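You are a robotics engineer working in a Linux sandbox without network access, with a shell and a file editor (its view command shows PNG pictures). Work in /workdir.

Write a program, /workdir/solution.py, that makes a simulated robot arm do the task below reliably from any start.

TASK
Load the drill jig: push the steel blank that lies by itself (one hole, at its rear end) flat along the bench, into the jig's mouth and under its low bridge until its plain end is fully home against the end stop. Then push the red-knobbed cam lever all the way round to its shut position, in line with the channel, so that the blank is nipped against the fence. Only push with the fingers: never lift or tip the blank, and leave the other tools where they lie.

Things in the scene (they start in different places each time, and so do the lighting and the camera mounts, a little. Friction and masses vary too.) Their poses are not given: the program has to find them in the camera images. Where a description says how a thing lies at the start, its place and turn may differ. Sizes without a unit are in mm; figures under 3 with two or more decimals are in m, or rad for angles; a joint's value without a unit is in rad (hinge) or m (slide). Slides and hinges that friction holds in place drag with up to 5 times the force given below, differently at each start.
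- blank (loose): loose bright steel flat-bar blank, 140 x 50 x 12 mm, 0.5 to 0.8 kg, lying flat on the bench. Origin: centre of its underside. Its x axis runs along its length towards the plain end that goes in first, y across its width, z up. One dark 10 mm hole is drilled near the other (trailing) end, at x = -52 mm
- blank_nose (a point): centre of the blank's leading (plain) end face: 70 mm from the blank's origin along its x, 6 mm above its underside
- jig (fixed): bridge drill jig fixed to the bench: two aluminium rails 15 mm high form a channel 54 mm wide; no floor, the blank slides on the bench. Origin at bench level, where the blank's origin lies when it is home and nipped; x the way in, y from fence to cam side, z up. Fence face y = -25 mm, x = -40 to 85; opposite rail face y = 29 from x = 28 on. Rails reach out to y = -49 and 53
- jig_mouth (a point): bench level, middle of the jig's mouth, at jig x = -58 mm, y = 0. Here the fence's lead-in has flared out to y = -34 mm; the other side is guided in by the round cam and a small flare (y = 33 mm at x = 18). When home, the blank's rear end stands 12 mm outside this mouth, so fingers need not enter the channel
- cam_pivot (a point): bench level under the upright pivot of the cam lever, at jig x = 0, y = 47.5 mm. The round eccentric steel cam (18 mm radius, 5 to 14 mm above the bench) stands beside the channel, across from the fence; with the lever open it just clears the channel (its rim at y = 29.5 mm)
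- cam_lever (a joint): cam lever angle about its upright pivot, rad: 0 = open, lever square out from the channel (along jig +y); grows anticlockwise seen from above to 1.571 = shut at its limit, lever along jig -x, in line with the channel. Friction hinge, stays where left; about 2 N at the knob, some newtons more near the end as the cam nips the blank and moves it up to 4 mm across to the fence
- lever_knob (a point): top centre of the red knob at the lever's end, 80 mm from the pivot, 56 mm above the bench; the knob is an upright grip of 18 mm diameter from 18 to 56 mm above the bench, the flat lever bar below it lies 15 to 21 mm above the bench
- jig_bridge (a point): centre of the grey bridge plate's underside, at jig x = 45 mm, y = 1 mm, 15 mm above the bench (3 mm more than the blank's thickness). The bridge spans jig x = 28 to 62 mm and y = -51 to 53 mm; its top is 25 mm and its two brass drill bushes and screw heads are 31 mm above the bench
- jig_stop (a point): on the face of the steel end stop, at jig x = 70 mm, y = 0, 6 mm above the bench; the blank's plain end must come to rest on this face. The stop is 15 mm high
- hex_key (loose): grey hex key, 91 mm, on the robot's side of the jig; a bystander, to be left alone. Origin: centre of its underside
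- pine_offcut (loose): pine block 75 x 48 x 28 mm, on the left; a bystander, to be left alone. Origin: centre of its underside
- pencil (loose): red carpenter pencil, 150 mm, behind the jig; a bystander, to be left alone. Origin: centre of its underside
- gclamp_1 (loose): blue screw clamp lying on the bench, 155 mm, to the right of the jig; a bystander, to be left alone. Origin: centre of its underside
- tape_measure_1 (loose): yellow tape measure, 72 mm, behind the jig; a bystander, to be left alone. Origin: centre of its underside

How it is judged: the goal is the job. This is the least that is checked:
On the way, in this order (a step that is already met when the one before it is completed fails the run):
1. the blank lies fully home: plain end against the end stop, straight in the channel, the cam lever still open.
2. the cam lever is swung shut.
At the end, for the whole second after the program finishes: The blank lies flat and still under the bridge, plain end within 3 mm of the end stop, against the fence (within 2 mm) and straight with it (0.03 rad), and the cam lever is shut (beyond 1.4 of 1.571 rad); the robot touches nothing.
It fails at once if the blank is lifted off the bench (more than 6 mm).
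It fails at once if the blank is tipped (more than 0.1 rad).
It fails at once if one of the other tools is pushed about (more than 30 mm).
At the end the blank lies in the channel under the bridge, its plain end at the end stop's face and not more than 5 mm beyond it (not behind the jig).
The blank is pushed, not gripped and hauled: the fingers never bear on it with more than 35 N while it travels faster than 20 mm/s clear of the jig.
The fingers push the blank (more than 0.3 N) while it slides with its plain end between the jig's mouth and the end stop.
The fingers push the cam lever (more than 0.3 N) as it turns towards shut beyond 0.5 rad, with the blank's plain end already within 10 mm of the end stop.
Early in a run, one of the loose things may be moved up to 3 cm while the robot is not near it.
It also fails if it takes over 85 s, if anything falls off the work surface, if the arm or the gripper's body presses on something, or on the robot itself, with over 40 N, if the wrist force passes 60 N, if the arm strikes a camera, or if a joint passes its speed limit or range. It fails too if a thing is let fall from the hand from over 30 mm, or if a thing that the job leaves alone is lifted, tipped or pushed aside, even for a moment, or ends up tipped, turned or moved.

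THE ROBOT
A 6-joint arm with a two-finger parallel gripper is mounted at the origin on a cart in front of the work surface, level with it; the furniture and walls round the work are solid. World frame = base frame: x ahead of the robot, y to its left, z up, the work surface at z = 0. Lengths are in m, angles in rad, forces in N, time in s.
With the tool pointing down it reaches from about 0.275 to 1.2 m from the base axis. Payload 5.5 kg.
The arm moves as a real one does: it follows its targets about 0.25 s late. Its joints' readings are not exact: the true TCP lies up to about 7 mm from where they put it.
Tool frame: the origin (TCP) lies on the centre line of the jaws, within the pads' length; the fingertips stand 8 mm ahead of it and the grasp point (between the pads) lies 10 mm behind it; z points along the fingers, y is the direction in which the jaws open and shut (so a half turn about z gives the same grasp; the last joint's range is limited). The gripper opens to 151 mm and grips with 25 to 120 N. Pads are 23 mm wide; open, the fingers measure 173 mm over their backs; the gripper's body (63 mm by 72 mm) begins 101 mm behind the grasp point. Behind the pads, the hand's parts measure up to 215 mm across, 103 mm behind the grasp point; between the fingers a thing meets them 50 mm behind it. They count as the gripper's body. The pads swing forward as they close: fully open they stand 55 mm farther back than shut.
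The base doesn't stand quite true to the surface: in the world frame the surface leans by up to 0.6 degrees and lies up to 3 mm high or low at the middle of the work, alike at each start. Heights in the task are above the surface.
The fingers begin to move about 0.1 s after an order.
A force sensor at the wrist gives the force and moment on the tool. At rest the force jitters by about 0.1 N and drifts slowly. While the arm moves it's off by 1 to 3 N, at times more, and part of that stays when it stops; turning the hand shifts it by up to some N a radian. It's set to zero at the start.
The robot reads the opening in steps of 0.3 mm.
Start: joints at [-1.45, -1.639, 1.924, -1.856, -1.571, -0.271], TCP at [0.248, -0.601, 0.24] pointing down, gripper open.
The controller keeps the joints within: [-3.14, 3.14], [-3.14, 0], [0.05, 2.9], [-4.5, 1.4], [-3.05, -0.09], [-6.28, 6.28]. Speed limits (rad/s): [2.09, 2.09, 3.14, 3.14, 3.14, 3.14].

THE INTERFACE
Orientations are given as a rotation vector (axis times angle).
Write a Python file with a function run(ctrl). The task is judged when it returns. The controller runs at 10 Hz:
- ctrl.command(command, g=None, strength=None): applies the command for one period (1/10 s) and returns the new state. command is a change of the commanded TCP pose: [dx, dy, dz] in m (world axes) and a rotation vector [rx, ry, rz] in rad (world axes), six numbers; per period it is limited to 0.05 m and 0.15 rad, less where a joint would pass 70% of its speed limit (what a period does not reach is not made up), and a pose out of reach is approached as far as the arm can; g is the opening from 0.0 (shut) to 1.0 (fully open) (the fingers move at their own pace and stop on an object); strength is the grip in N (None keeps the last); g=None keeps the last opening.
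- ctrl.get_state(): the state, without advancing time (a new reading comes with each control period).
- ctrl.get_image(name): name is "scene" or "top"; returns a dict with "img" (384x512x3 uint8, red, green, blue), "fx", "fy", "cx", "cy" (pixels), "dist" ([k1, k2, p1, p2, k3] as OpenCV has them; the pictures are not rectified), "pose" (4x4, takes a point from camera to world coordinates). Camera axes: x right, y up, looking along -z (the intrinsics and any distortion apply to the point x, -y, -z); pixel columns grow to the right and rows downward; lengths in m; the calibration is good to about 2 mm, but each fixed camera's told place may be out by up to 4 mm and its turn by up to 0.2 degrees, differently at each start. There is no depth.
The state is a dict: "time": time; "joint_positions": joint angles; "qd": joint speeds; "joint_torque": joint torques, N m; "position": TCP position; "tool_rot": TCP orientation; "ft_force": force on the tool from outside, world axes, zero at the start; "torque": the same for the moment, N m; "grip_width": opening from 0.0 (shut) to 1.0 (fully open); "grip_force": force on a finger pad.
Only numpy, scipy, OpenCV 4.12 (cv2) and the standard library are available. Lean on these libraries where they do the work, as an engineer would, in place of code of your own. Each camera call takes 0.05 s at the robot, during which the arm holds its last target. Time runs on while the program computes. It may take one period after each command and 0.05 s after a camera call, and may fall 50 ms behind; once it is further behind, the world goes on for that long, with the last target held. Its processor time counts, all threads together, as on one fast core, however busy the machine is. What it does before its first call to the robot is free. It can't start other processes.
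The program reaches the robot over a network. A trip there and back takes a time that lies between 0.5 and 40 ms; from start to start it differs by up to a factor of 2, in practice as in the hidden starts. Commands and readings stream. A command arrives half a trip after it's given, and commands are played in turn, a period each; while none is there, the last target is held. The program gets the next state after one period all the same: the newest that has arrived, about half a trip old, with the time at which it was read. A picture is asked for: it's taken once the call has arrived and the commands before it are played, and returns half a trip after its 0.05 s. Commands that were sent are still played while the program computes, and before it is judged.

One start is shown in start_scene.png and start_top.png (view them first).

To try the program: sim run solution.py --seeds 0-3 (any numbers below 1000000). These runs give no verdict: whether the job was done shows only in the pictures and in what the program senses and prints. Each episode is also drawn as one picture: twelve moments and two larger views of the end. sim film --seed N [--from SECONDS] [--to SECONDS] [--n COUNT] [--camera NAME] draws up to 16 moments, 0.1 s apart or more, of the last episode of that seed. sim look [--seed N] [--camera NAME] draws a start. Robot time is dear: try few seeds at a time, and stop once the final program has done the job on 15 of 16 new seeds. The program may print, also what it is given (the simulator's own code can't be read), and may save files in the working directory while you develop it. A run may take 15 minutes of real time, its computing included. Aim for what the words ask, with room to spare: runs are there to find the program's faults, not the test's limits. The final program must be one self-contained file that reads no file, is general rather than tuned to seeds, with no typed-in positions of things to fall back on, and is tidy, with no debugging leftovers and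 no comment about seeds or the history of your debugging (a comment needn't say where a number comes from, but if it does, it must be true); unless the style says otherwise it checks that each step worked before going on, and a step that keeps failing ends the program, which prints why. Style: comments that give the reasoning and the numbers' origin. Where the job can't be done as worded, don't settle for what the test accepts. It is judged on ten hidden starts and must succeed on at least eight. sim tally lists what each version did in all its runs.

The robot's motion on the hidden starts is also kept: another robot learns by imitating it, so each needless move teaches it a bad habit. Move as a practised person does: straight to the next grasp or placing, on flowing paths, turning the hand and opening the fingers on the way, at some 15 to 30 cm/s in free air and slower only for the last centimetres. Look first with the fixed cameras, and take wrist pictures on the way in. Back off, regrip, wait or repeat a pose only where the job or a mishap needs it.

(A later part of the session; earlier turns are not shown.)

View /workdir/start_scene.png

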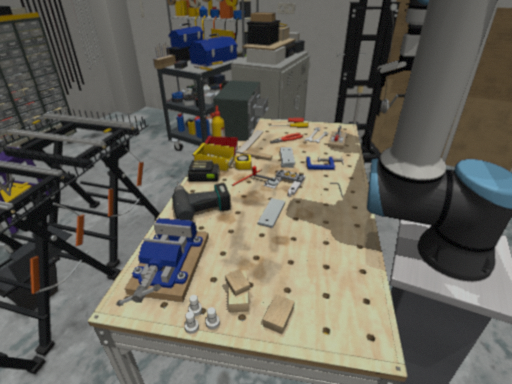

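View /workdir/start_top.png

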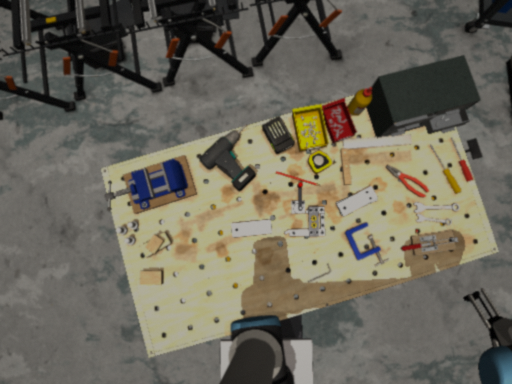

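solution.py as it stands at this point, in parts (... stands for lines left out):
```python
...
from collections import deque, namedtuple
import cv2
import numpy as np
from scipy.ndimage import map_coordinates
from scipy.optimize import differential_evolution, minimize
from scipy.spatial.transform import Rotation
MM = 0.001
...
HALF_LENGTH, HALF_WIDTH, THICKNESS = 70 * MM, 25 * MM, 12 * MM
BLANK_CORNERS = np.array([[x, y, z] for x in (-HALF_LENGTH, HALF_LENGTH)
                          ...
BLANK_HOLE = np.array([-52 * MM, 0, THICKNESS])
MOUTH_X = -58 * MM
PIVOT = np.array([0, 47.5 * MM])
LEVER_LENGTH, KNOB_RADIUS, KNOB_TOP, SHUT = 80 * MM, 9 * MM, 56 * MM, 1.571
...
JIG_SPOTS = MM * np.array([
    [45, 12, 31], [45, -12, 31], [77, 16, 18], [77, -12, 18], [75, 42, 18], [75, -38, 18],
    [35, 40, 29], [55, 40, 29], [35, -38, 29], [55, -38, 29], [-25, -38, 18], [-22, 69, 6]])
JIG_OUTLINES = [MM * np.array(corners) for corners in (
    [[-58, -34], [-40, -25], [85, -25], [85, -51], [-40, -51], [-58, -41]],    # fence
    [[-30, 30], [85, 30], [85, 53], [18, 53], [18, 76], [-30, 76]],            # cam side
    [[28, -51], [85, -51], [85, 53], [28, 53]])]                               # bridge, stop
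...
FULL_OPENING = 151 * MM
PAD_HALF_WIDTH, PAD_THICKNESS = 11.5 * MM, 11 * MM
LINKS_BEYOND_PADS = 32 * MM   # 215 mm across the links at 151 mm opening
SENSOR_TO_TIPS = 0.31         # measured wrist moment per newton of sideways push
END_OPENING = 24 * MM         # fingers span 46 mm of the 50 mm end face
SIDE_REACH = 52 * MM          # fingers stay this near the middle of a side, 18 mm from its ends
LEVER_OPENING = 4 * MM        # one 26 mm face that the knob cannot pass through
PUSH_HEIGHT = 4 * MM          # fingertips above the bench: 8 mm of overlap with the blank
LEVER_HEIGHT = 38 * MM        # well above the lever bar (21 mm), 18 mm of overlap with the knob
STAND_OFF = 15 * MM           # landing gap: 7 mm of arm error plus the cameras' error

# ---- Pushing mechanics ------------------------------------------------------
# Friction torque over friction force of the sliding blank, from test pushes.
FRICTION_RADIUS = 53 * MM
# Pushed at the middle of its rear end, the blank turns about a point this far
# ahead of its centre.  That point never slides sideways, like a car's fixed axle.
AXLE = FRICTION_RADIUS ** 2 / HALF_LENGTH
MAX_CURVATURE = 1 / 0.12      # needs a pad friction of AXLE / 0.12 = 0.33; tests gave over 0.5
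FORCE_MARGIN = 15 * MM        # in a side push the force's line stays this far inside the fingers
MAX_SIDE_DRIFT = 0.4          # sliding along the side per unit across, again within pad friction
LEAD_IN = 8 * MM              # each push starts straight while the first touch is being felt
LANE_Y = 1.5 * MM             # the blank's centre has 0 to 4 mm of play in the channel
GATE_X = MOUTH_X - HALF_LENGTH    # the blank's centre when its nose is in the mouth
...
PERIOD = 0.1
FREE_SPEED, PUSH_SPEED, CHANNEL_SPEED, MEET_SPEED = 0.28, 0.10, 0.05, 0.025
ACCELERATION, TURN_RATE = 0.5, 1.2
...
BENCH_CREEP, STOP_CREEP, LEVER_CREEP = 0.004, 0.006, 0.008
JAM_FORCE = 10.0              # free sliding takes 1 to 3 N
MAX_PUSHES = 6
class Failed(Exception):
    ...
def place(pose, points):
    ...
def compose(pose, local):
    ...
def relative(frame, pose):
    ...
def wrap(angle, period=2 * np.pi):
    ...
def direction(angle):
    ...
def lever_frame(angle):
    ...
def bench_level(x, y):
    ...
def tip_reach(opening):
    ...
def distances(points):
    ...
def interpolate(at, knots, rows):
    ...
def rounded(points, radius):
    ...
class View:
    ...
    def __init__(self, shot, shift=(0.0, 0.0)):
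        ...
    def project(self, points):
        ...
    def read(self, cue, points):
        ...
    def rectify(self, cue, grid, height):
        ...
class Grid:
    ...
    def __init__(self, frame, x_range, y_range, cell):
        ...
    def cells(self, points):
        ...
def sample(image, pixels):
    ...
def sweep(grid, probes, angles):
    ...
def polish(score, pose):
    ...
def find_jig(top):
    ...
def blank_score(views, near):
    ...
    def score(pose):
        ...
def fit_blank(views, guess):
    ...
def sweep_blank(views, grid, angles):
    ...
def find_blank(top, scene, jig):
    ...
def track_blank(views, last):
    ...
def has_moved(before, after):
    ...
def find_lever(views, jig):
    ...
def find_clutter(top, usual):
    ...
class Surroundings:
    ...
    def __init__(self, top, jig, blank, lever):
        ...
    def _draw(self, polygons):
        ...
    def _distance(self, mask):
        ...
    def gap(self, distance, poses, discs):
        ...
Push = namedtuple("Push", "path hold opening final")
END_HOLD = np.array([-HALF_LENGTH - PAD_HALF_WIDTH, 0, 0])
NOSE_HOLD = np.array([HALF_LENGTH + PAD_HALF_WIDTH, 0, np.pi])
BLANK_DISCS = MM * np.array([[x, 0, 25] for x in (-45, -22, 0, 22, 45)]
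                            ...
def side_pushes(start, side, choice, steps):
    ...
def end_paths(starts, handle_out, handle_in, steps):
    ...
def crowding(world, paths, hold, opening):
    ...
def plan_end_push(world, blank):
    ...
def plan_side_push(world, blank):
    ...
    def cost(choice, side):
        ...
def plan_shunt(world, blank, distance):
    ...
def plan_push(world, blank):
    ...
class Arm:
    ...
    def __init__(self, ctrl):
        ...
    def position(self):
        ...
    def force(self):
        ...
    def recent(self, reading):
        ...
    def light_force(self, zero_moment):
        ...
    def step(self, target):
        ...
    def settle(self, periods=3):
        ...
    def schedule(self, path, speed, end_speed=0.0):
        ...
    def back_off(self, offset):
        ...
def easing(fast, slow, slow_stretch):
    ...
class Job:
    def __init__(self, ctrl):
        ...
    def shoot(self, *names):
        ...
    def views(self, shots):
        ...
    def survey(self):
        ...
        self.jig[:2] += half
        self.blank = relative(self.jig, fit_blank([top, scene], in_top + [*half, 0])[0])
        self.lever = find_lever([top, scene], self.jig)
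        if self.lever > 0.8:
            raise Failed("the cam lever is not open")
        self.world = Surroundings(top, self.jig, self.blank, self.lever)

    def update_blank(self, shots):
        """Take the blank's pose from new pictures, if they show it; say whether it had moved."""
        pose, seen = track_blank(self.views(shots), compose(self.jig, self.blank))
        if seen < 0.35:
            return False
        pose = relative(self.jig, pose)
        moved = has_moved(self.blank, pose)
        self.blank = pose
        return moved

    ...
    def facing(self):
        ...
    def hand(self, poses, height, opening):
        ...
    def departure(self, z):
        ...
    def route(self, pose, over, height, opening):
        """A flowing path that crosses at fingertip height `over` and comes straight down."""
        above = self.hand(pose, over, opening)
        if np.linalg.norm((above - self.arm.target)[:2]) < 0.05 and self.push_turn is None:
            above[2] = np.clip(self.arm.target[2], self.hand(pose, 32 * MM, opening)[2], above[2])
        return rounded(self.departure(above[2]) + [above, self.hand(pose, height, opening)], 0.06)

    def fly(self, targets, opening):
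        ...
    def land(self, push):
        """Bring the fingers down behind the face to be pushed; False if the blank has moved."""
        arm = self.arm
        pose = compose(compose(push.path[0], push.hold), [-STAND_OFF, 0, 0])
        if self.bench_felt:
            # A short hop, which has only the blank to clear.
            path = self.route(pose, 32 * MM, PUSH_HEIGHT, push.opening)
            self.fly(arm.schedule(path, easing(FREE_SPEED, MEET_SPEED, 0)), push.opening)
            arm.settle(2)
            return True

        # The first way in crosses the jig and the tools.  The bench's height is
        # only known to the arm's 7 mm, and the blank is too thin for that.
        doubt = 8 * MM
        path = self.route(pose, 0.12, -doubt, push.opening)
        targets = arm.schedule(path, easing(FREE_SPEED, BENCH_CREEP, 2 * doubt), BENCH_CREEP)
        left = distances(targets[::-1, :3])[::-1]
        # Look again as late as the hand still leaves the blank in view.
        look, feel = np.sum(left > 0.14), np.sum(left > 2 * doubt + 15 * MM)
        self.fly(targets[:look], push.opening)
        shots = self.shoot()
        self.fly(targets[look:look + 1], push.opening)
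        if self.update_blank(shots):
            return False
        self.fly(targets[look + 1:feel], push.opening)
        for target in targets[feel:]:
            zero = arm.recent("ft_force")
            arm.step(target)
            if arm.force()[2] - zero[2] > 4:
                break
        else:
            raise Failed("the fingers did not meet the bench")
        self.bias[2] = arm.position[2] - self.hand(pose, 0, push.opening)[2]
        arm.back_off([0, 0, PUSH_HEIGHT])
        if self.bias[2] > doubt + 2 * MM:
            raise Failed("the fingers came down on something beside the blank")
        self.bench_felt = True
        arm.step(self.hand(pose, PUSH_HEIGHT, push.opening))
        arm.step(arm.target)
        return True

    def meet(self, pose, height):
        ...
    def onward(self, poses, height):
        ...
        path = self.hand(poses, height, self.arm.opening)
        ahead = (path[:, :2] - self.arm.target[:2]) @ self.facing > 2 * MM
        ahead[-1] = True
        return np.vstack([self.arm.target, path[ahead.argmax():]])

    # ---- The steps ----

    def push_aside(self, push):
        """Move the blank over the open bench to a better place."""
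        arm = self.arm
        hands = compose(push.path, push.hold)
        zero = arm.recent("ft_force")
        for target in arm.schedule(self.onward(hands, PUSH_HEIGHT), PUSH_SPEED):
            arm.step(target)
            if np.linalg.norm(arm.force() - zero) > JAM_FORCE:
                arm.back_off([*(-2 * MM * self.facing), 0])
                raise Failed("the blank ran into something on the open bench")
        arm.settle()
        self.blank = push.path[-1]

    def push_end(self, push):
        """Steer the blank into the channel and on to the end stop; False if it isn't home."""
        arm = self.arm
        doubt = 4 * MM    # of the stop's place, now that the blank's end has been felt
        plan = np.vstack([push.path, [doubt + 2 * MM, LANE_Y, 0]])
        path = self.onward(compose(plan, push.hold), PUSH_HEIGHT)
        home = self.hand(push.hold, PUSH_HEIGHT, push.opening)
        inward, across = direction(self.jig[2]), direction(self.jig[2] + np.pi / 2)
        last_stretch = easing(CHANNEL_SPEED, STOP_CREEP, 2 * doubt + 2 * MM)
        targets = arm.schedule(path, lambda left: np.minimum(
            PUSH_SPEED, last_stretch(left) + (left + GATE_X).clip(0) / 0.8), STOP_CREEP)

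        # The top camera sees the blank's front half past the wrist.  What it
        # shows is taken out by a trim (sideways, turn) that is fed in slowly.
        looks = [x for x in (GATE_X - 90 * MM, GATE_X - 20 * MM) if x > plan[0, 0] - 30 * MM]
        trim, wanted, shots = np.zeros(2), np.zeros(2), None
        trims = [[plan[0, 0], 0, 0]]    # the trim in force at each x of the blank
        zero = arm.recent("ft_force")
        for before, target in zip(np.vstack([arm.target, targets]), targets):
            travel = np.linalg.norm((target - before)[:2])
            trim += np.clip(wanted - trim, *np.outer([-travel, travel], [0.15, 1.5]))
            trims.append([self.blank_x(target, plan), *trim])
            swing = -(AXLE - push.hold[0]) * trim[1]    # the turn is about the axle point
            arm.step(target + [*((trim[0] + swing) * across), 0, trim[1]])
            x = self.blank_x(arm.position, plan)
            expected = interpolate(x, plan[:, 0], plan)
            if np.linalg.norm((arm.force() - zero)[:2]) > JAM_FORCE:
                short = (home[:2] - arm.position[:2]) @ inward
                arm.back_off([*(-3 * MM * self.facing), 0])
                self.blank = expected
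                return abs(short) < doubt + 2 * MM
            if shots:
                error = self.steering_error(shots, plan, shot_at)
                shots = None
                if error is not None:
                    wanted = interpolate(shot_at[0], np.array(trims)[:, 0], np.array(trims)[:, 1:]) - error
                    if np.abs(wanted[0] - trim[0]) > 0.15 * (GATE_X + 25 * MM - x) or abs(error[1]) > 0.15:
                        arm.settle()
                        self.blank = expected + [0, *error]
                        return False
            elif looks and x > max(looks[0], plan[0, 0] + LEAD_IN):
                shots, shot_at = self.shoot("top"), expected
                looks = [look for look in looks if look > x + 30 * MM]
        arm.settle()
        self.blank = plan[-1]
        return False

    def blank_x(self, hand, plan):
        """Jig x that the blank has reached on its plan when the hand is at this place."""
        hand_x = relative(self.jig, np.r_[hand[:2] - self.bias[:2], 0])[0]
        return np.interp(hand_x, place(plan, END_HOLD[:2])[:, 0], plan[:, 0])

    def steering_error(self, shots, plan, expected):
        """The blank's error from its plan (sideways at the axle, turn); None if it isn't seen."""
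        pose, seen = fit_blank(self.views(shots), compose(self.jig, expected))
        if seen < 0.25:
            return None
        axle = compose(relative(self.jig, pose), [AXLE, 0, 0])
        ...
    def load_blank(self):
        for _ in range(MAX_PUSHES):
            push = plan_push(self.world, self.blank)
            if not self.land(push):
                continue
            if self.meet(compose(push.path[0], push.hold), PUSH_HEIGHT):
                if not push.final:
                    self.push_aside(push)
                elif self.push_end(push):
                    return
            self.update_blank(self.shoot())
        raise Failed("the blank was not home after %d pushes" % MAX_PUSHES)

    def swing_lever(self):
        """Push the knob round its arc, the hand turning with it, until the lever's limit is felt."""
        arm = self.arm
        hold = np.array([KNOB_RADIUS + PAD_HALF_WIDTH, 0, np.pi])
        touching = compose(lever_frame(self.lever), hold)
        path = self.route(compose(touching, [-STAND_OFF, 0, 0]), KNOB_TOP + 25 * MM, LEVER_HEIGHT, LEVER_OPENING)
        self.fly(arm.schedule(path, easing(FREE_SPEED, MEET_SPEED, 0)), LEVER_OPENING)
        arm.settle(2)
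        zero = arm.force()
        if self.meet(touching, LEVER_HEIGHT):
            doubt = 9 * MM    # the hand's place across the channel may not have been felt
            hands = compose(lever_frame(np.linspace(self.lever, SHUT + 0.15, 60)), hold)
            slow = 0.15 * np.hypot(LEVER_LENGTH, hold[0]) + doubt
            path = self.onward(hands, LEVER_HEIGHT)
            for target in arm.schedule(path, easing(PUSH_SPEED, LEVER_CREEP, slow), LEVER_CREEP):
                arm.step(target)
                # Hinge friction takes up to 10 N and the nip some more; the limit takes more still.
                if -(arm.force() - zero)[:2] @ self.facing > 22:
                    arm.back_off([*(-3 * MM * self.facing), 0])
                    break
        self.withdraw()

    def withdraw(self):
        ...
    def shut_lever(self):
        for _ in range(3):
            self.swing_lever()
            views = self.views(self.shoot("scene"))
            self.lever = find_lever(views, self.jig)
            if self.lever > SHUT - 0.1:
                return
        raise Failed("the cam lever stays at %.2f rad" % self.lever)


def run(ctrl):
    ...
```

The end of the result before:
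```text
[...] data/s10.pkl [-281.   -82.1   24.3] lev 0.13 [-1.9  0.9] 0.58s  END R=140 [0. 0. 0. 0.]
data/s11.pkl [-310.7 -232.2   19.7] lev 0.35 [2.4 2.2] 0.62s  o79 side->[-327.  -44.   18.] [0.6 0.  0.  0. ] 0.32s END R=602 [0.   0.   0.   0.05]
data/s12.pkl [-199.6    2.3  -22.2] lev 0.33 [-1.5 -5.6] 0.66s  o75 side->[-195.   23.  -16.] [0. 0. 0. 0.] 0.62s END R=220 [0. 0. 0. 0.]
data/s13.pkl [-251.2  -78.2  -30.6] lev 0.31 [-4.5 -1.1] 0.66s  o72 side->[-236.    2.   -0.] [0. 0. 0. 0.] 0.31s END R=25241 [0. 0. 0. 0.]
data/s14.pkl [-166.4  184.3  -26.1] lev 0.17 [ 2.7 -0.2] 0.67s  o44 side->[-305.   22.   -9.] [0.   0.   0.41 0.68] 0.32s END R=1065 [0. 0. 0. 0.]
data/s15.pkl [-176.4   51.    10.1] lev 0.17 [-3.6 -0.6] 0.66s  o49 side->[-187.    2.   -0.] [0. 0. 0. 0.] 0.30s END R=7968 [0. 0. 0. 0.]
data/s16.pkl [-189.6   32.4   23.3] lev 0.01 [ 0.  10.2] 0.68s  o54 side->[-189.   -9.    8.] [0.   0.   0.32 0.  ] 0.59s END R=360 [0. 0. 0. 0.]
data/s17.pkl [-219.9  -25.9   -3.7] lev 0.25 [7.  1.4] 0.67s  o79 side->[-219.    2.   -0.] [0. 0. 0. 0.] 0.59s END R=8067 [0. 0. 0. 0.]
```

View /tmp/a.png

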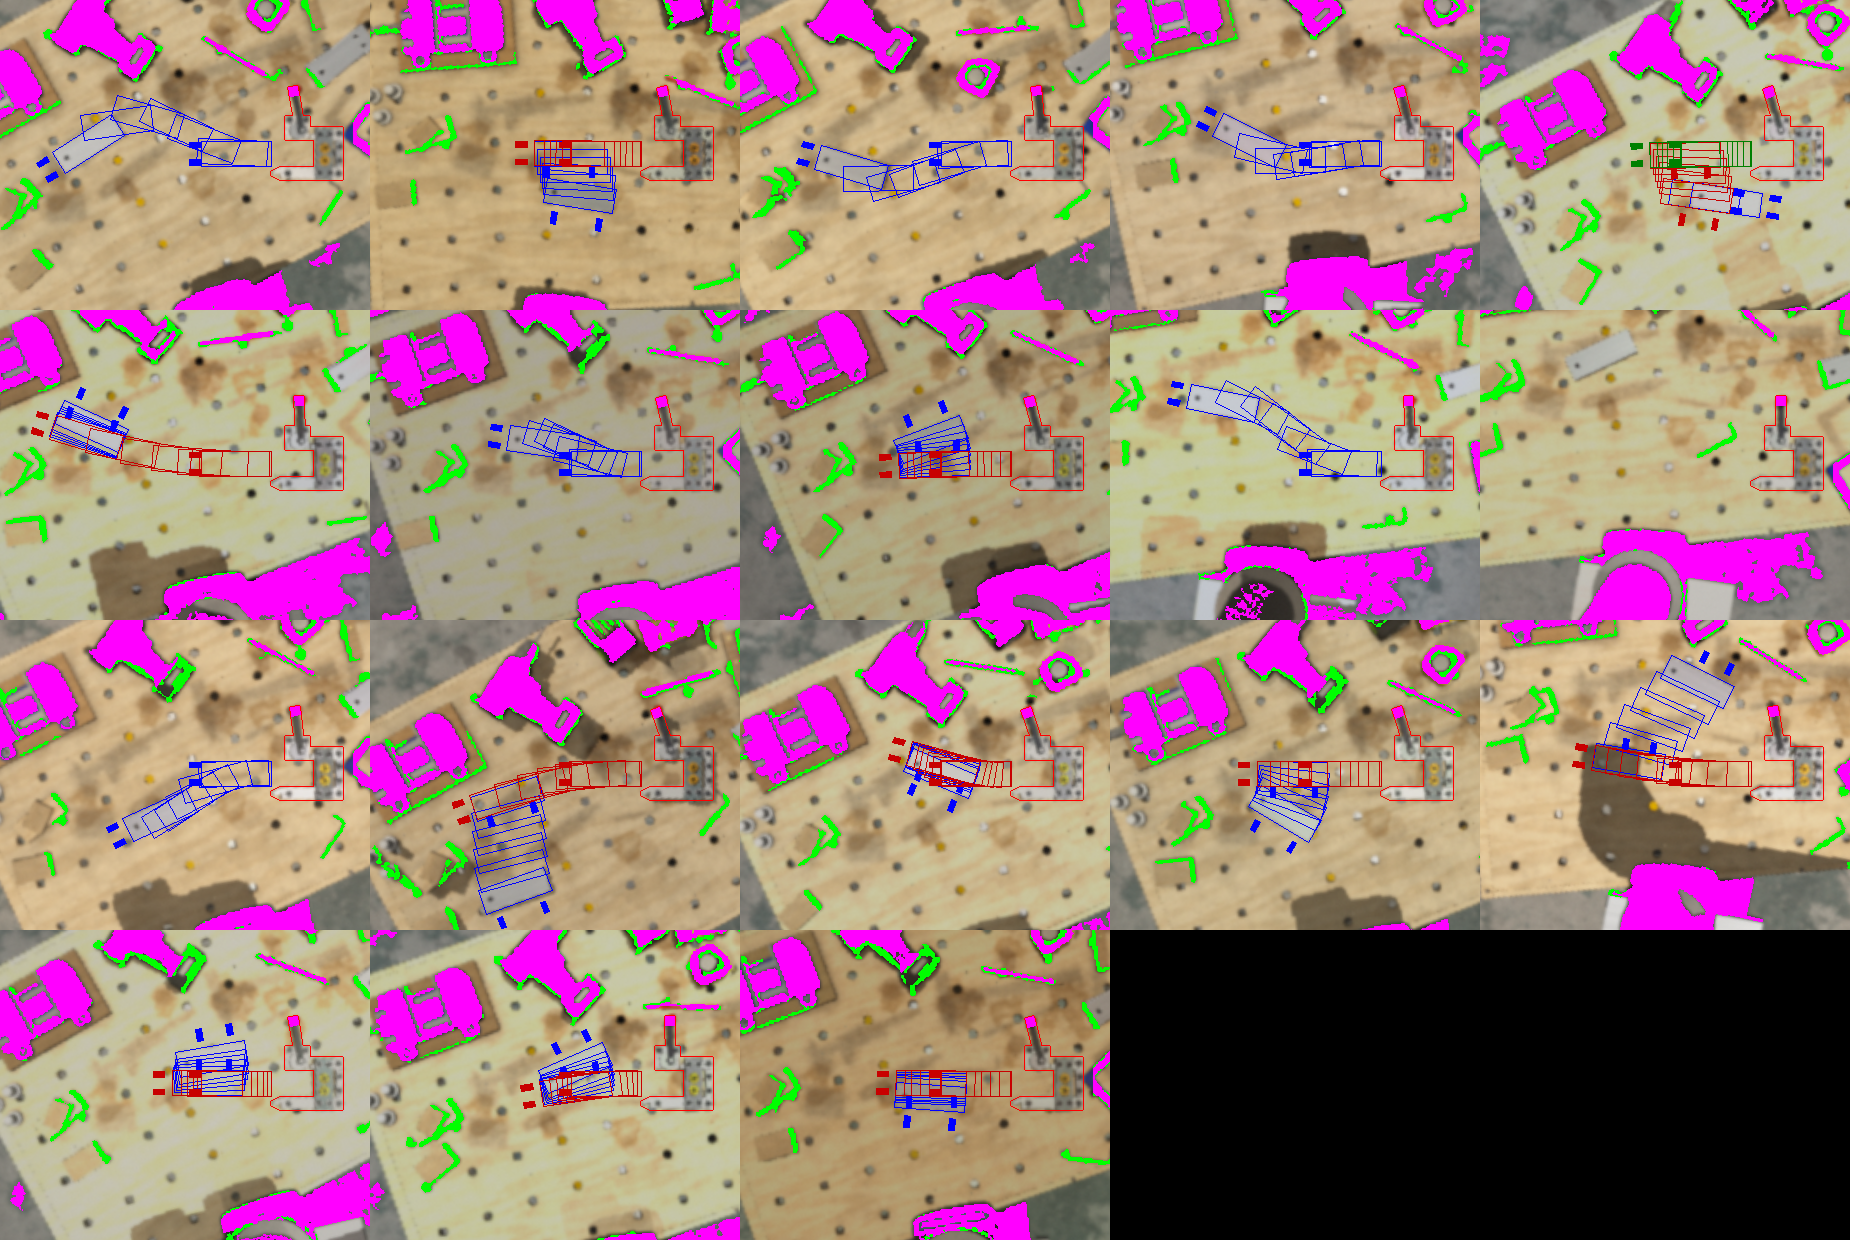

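```bash
cd /workdir; python3 - <<'E'
s=open('solution.py').read()
a='''            # A short hop, which has only the blank to clear.
            path = self.route(pose, 32 * MM, PUSH_HEIGHT, push.opening)
'''
b='''            # A low hop over the blank, unless something tall stands near the way.
            here = relative(self.jig, np.r_[arm.target[:2] - self.bias[:2], 0])
            hand = np.array([[0, 0, max(arm.opening, push.opening) / 2 + LINKS_BEYOND_PADS]])
            low = self.world.gap(self.world.tall, np.linspace(here, pose, 12), hand).min() > 0
            path = self.route(pose, HOP_HEIGHT if low else 0.09, PUSH_HEIGHT, push.opening)
'''
assert a in s; s=s.replace(a,b)
s=s.replace("self.hand(pose, 32 * MM, opening)","self.hand(pose, HOP_HEIGHT, opening)")
s=s.replace("STAND_OFF = 15","HOP_HEIGHT = 35 * MM          # clears the blank and the jig even with the corners cut\nSTAND_OFF = 15")
open('solution.py','w').write(s)
E
cat > tail.py <<'E'

import pickle, time as _t
_run=run; _LOG=dict(st=[],im=[],ev=[]); _J=[]
np.set_printoptions(linewidth=200,suppress=True)
_u=np.array([1e3,1e3,57.3])
class _C:
    def __init__(s,c): s.c=c; s.t=0; s.f=0
    def get_state(s): return s.c.get_state()
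    def command(s,cmd,g=None):
        st=s.c.command(cmd,g=g); s.t=st['time']; s.f=max(s.f,np.linalg.norm(st['ft_force'])); _LOG['st'].append((_J[0].arm.target+[*cmd[:3],cmd[5]],st)); return st
    def get_image(s,n):
        d=s.c.get_image(n); _LOG['im'].append((s.t,n,d)); return d
def _wrap(name,fn):
    f=getattr(Job,name)
    def g(self,*a):
        b=getattr(self,'blank',np.zeros(3)).copy(); r=f(self,*a)
        print('%5.1f %-8s'%(self.ctrl.t,name[:8]),r if not isinstance(r,np.ndarray) else '',fn(self,a,r,b),'F%.0f'%self.ctrl.f); self.ctrl.f=0; _LOG['ev'].append((self.ctrl.t,name)); return r
    setattr(Job,name,g)
_wrap('survey',lambda s,a,r,b:((s.blank*_u).round(1).tolist(),'lev %.2f'%s.lever,(s.shifts['top']*2e3).round(1).tolist()))
_wrap('update_blank',lambda s,a,r,b:((s.blank*_u).round(1).tolist(),((s.blank-b)*_u).round(1).tolist(),_LOG.get('seen')))
_wrap('land',lambda s,a,r,b:('final' if a[0].final else 'aside',round(a[0].opening*1e3),s.arm.position.round(3).tolist(),'zb %.1f'%(s.bias[2]*1e3)))
_wrap('meet',lambda s,a,r,b:(s.bias*1e3).round(1))
_wrap('push_aside',lambda s,a,r,b:(s.blank*_u).round(1))
_wrap('push_end',lambda s,a,r,b:(s.blank*_u).round(1))
_wrap('steering_error',lambda s,a,r,b:(None if r is None else (r*[1e3,57.3]).round(1).tolist(),(a[2]*_u).round(1).tolist(),_LOG.get('seen')))
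_wrap('swing_lever',lambda s,a,r,b:'')
_fb=fit_blank
def fit_blank(v,g):
    r=_fb(v,g); _LOG['seen']=round(float(r[1]),2); return r
def run(ctrl):
    c=_C(ctrl); i0=Job.__init__
    def init(s,k): _J.append(s); i0(s,k)
    Job.__init__=init
    try:
        _run(c); j=_J[0]
        sh=j.shoot(); v=j.views(sh); 
    finally:
        j=_J[0]; _LOG.update(jig=getattr(j,'jig',None),shifts=j.shifts,bias=j.bias)
        f='data/r_%d.pkl'%(_t.time()*1000); pickle.dump(_LOG,open(f,'wb')); print(f)
E
cat > go.sh <<'E'
cat solution.py tail.py > dbg.py; sim run dbg.py --seeds $1 > /tmp/o; grep -v -E "data/r_|printed:" /tmp/o | sed 's/(forces smoothed[^)]*)//'
awk '/^seed [0-9]+:/{s=$2;sub(":","",s)} /data\/r_/{print $1, "data/run" s ".pkl"}' /tmp/o | while read a b; do mv $a $b; done
E
cat > show.py <<'E'
import pickle,sys,numpy as np,solution as S
np.set_printoptions(linewidth=200,suppress=True)
L=pickle.load(open(f'data/run{sys.argv[1]}.pkl','rb')); j=L['jig']
for c,s in L['st']:
    if float(sys.argv[2])<=s['time']<=float(sys.argv[3]):
        r=lambda p:S.relative(j,np.r_[p[:2]-L['bias'][:2],0])[:2]*1e3
        R=lambda f:S.place([0,0,-j[2]],f)
        print('%.2f'%s['time'],r(c).round(1),'%.1f %.3f'%(c[2]*1e3,c[3]-j[2]),r(s['position']).round(1),'%.1f'%(s['position'][2]*1e3),R(s['ft_force']).round(1),R(np.array([-s['torque'][1],s['torque'][0]])/.31).round(1),round(s['grip_width']*151))
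E
bash go.sh 1-2
```

```text
seed 1: ran (28.29 s, 0.67 s of it while the program computed)
  peaks : {'wrist_N': 35.77, 'joint_speed': 0.37}
      0.0 survey   None ([-180.4, -83.0, -9.0], 'lev 0.20', [3.4, 3.2]) F0
      3.7 update_b True ([-166.6, -62.8, -8.8], [13.8, 20.2, 0.1], 2.12) F3
      3.7 land     False ('aside', 80, [0.37, 0.003, 0.128], 'zb 0.0') F0
      3.9 update_b False ([-166.6, -62.8, -8.8], [0.0, -0.0, 0.0], 2.13) F2
      7.3 land     True ('aside', 77, [0.402, 0.046, 0.006], 'zb 2.3') F23
      8.4 meet     True [2.8 0.2 2.3] F2
      9.5 push_asi None [-186.2    1.     0.7] F3
      9.5 update_b False ([-184.3, 0.2, 0.6], [2.0, -0.8, -0.1], 1.25) F0
     12.2 land     True ('final', 24, [0.492, 0.175, 0.019], 'zb 2.3') F2
     13.4 meet     True [ 4.  -4.9  2.3] F3
     14.2 steering  ([1.5, -1.1], [-143.4, 0.8, 0.9], 0.91) F3
     18.9 push_end True [3.6 1.5 0. ] F22
     21.9 meet     True [ 5.7 -8.7  2.3] F9
     26.8 swing_le None  F38
    The blank is home and the lever is shut (seen at 1.59 rad).
seed 2: ran (20.01 s, 0.57 s of it while the program computed)
  peaks : {'wrist_N': 19.07, 'joint_speed': 0.32}
      0.0 survey   None ([-377.6, -26.7, -16.6], 'lev 0.11', [-6.1, 8.4]) F0
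      4.3 update_b True ([-390.4, -14.4, -17.1], [-12.8, 12.3, -0.5], 1.38) F3
      4.3 land     False ('final', 24, [0.527, 0.229, 0.139], 'zb 0.0') F0
      4.6 update_b False ([-391.3, -14.0, -17.5], [-0.9, 0.4, -0.4], 1.71) F0
      7.9 land     True ('final', 24, [0.562, 0.299, 0.017], 'zb 3.1') F21
      8.9 meet     True [-0.2 -0.5  3.1] F2
     11.3 steering  ([3.5, -0.5], [-210.5, -27.1, 18.0], 0.79) F3
     12.2 steering  ([-1.4, -1.1], [-143.7, -2.5, 4.7], 0.66) F4
     17.1 push_end False [6.  1.5 0. ] F14
     17.1 update_b True ([5.6, -19.6, -5.8], [-0.4, -21.1, -5.8], 0.71) F0
    Stopped: there is no room to push the blank without touching something else.
seed 1 drawn, picture: /workdir/pics/film_24_1.png
seed 2 drawn, picture: /workdir/pics/film_24_2.png
2 run
```

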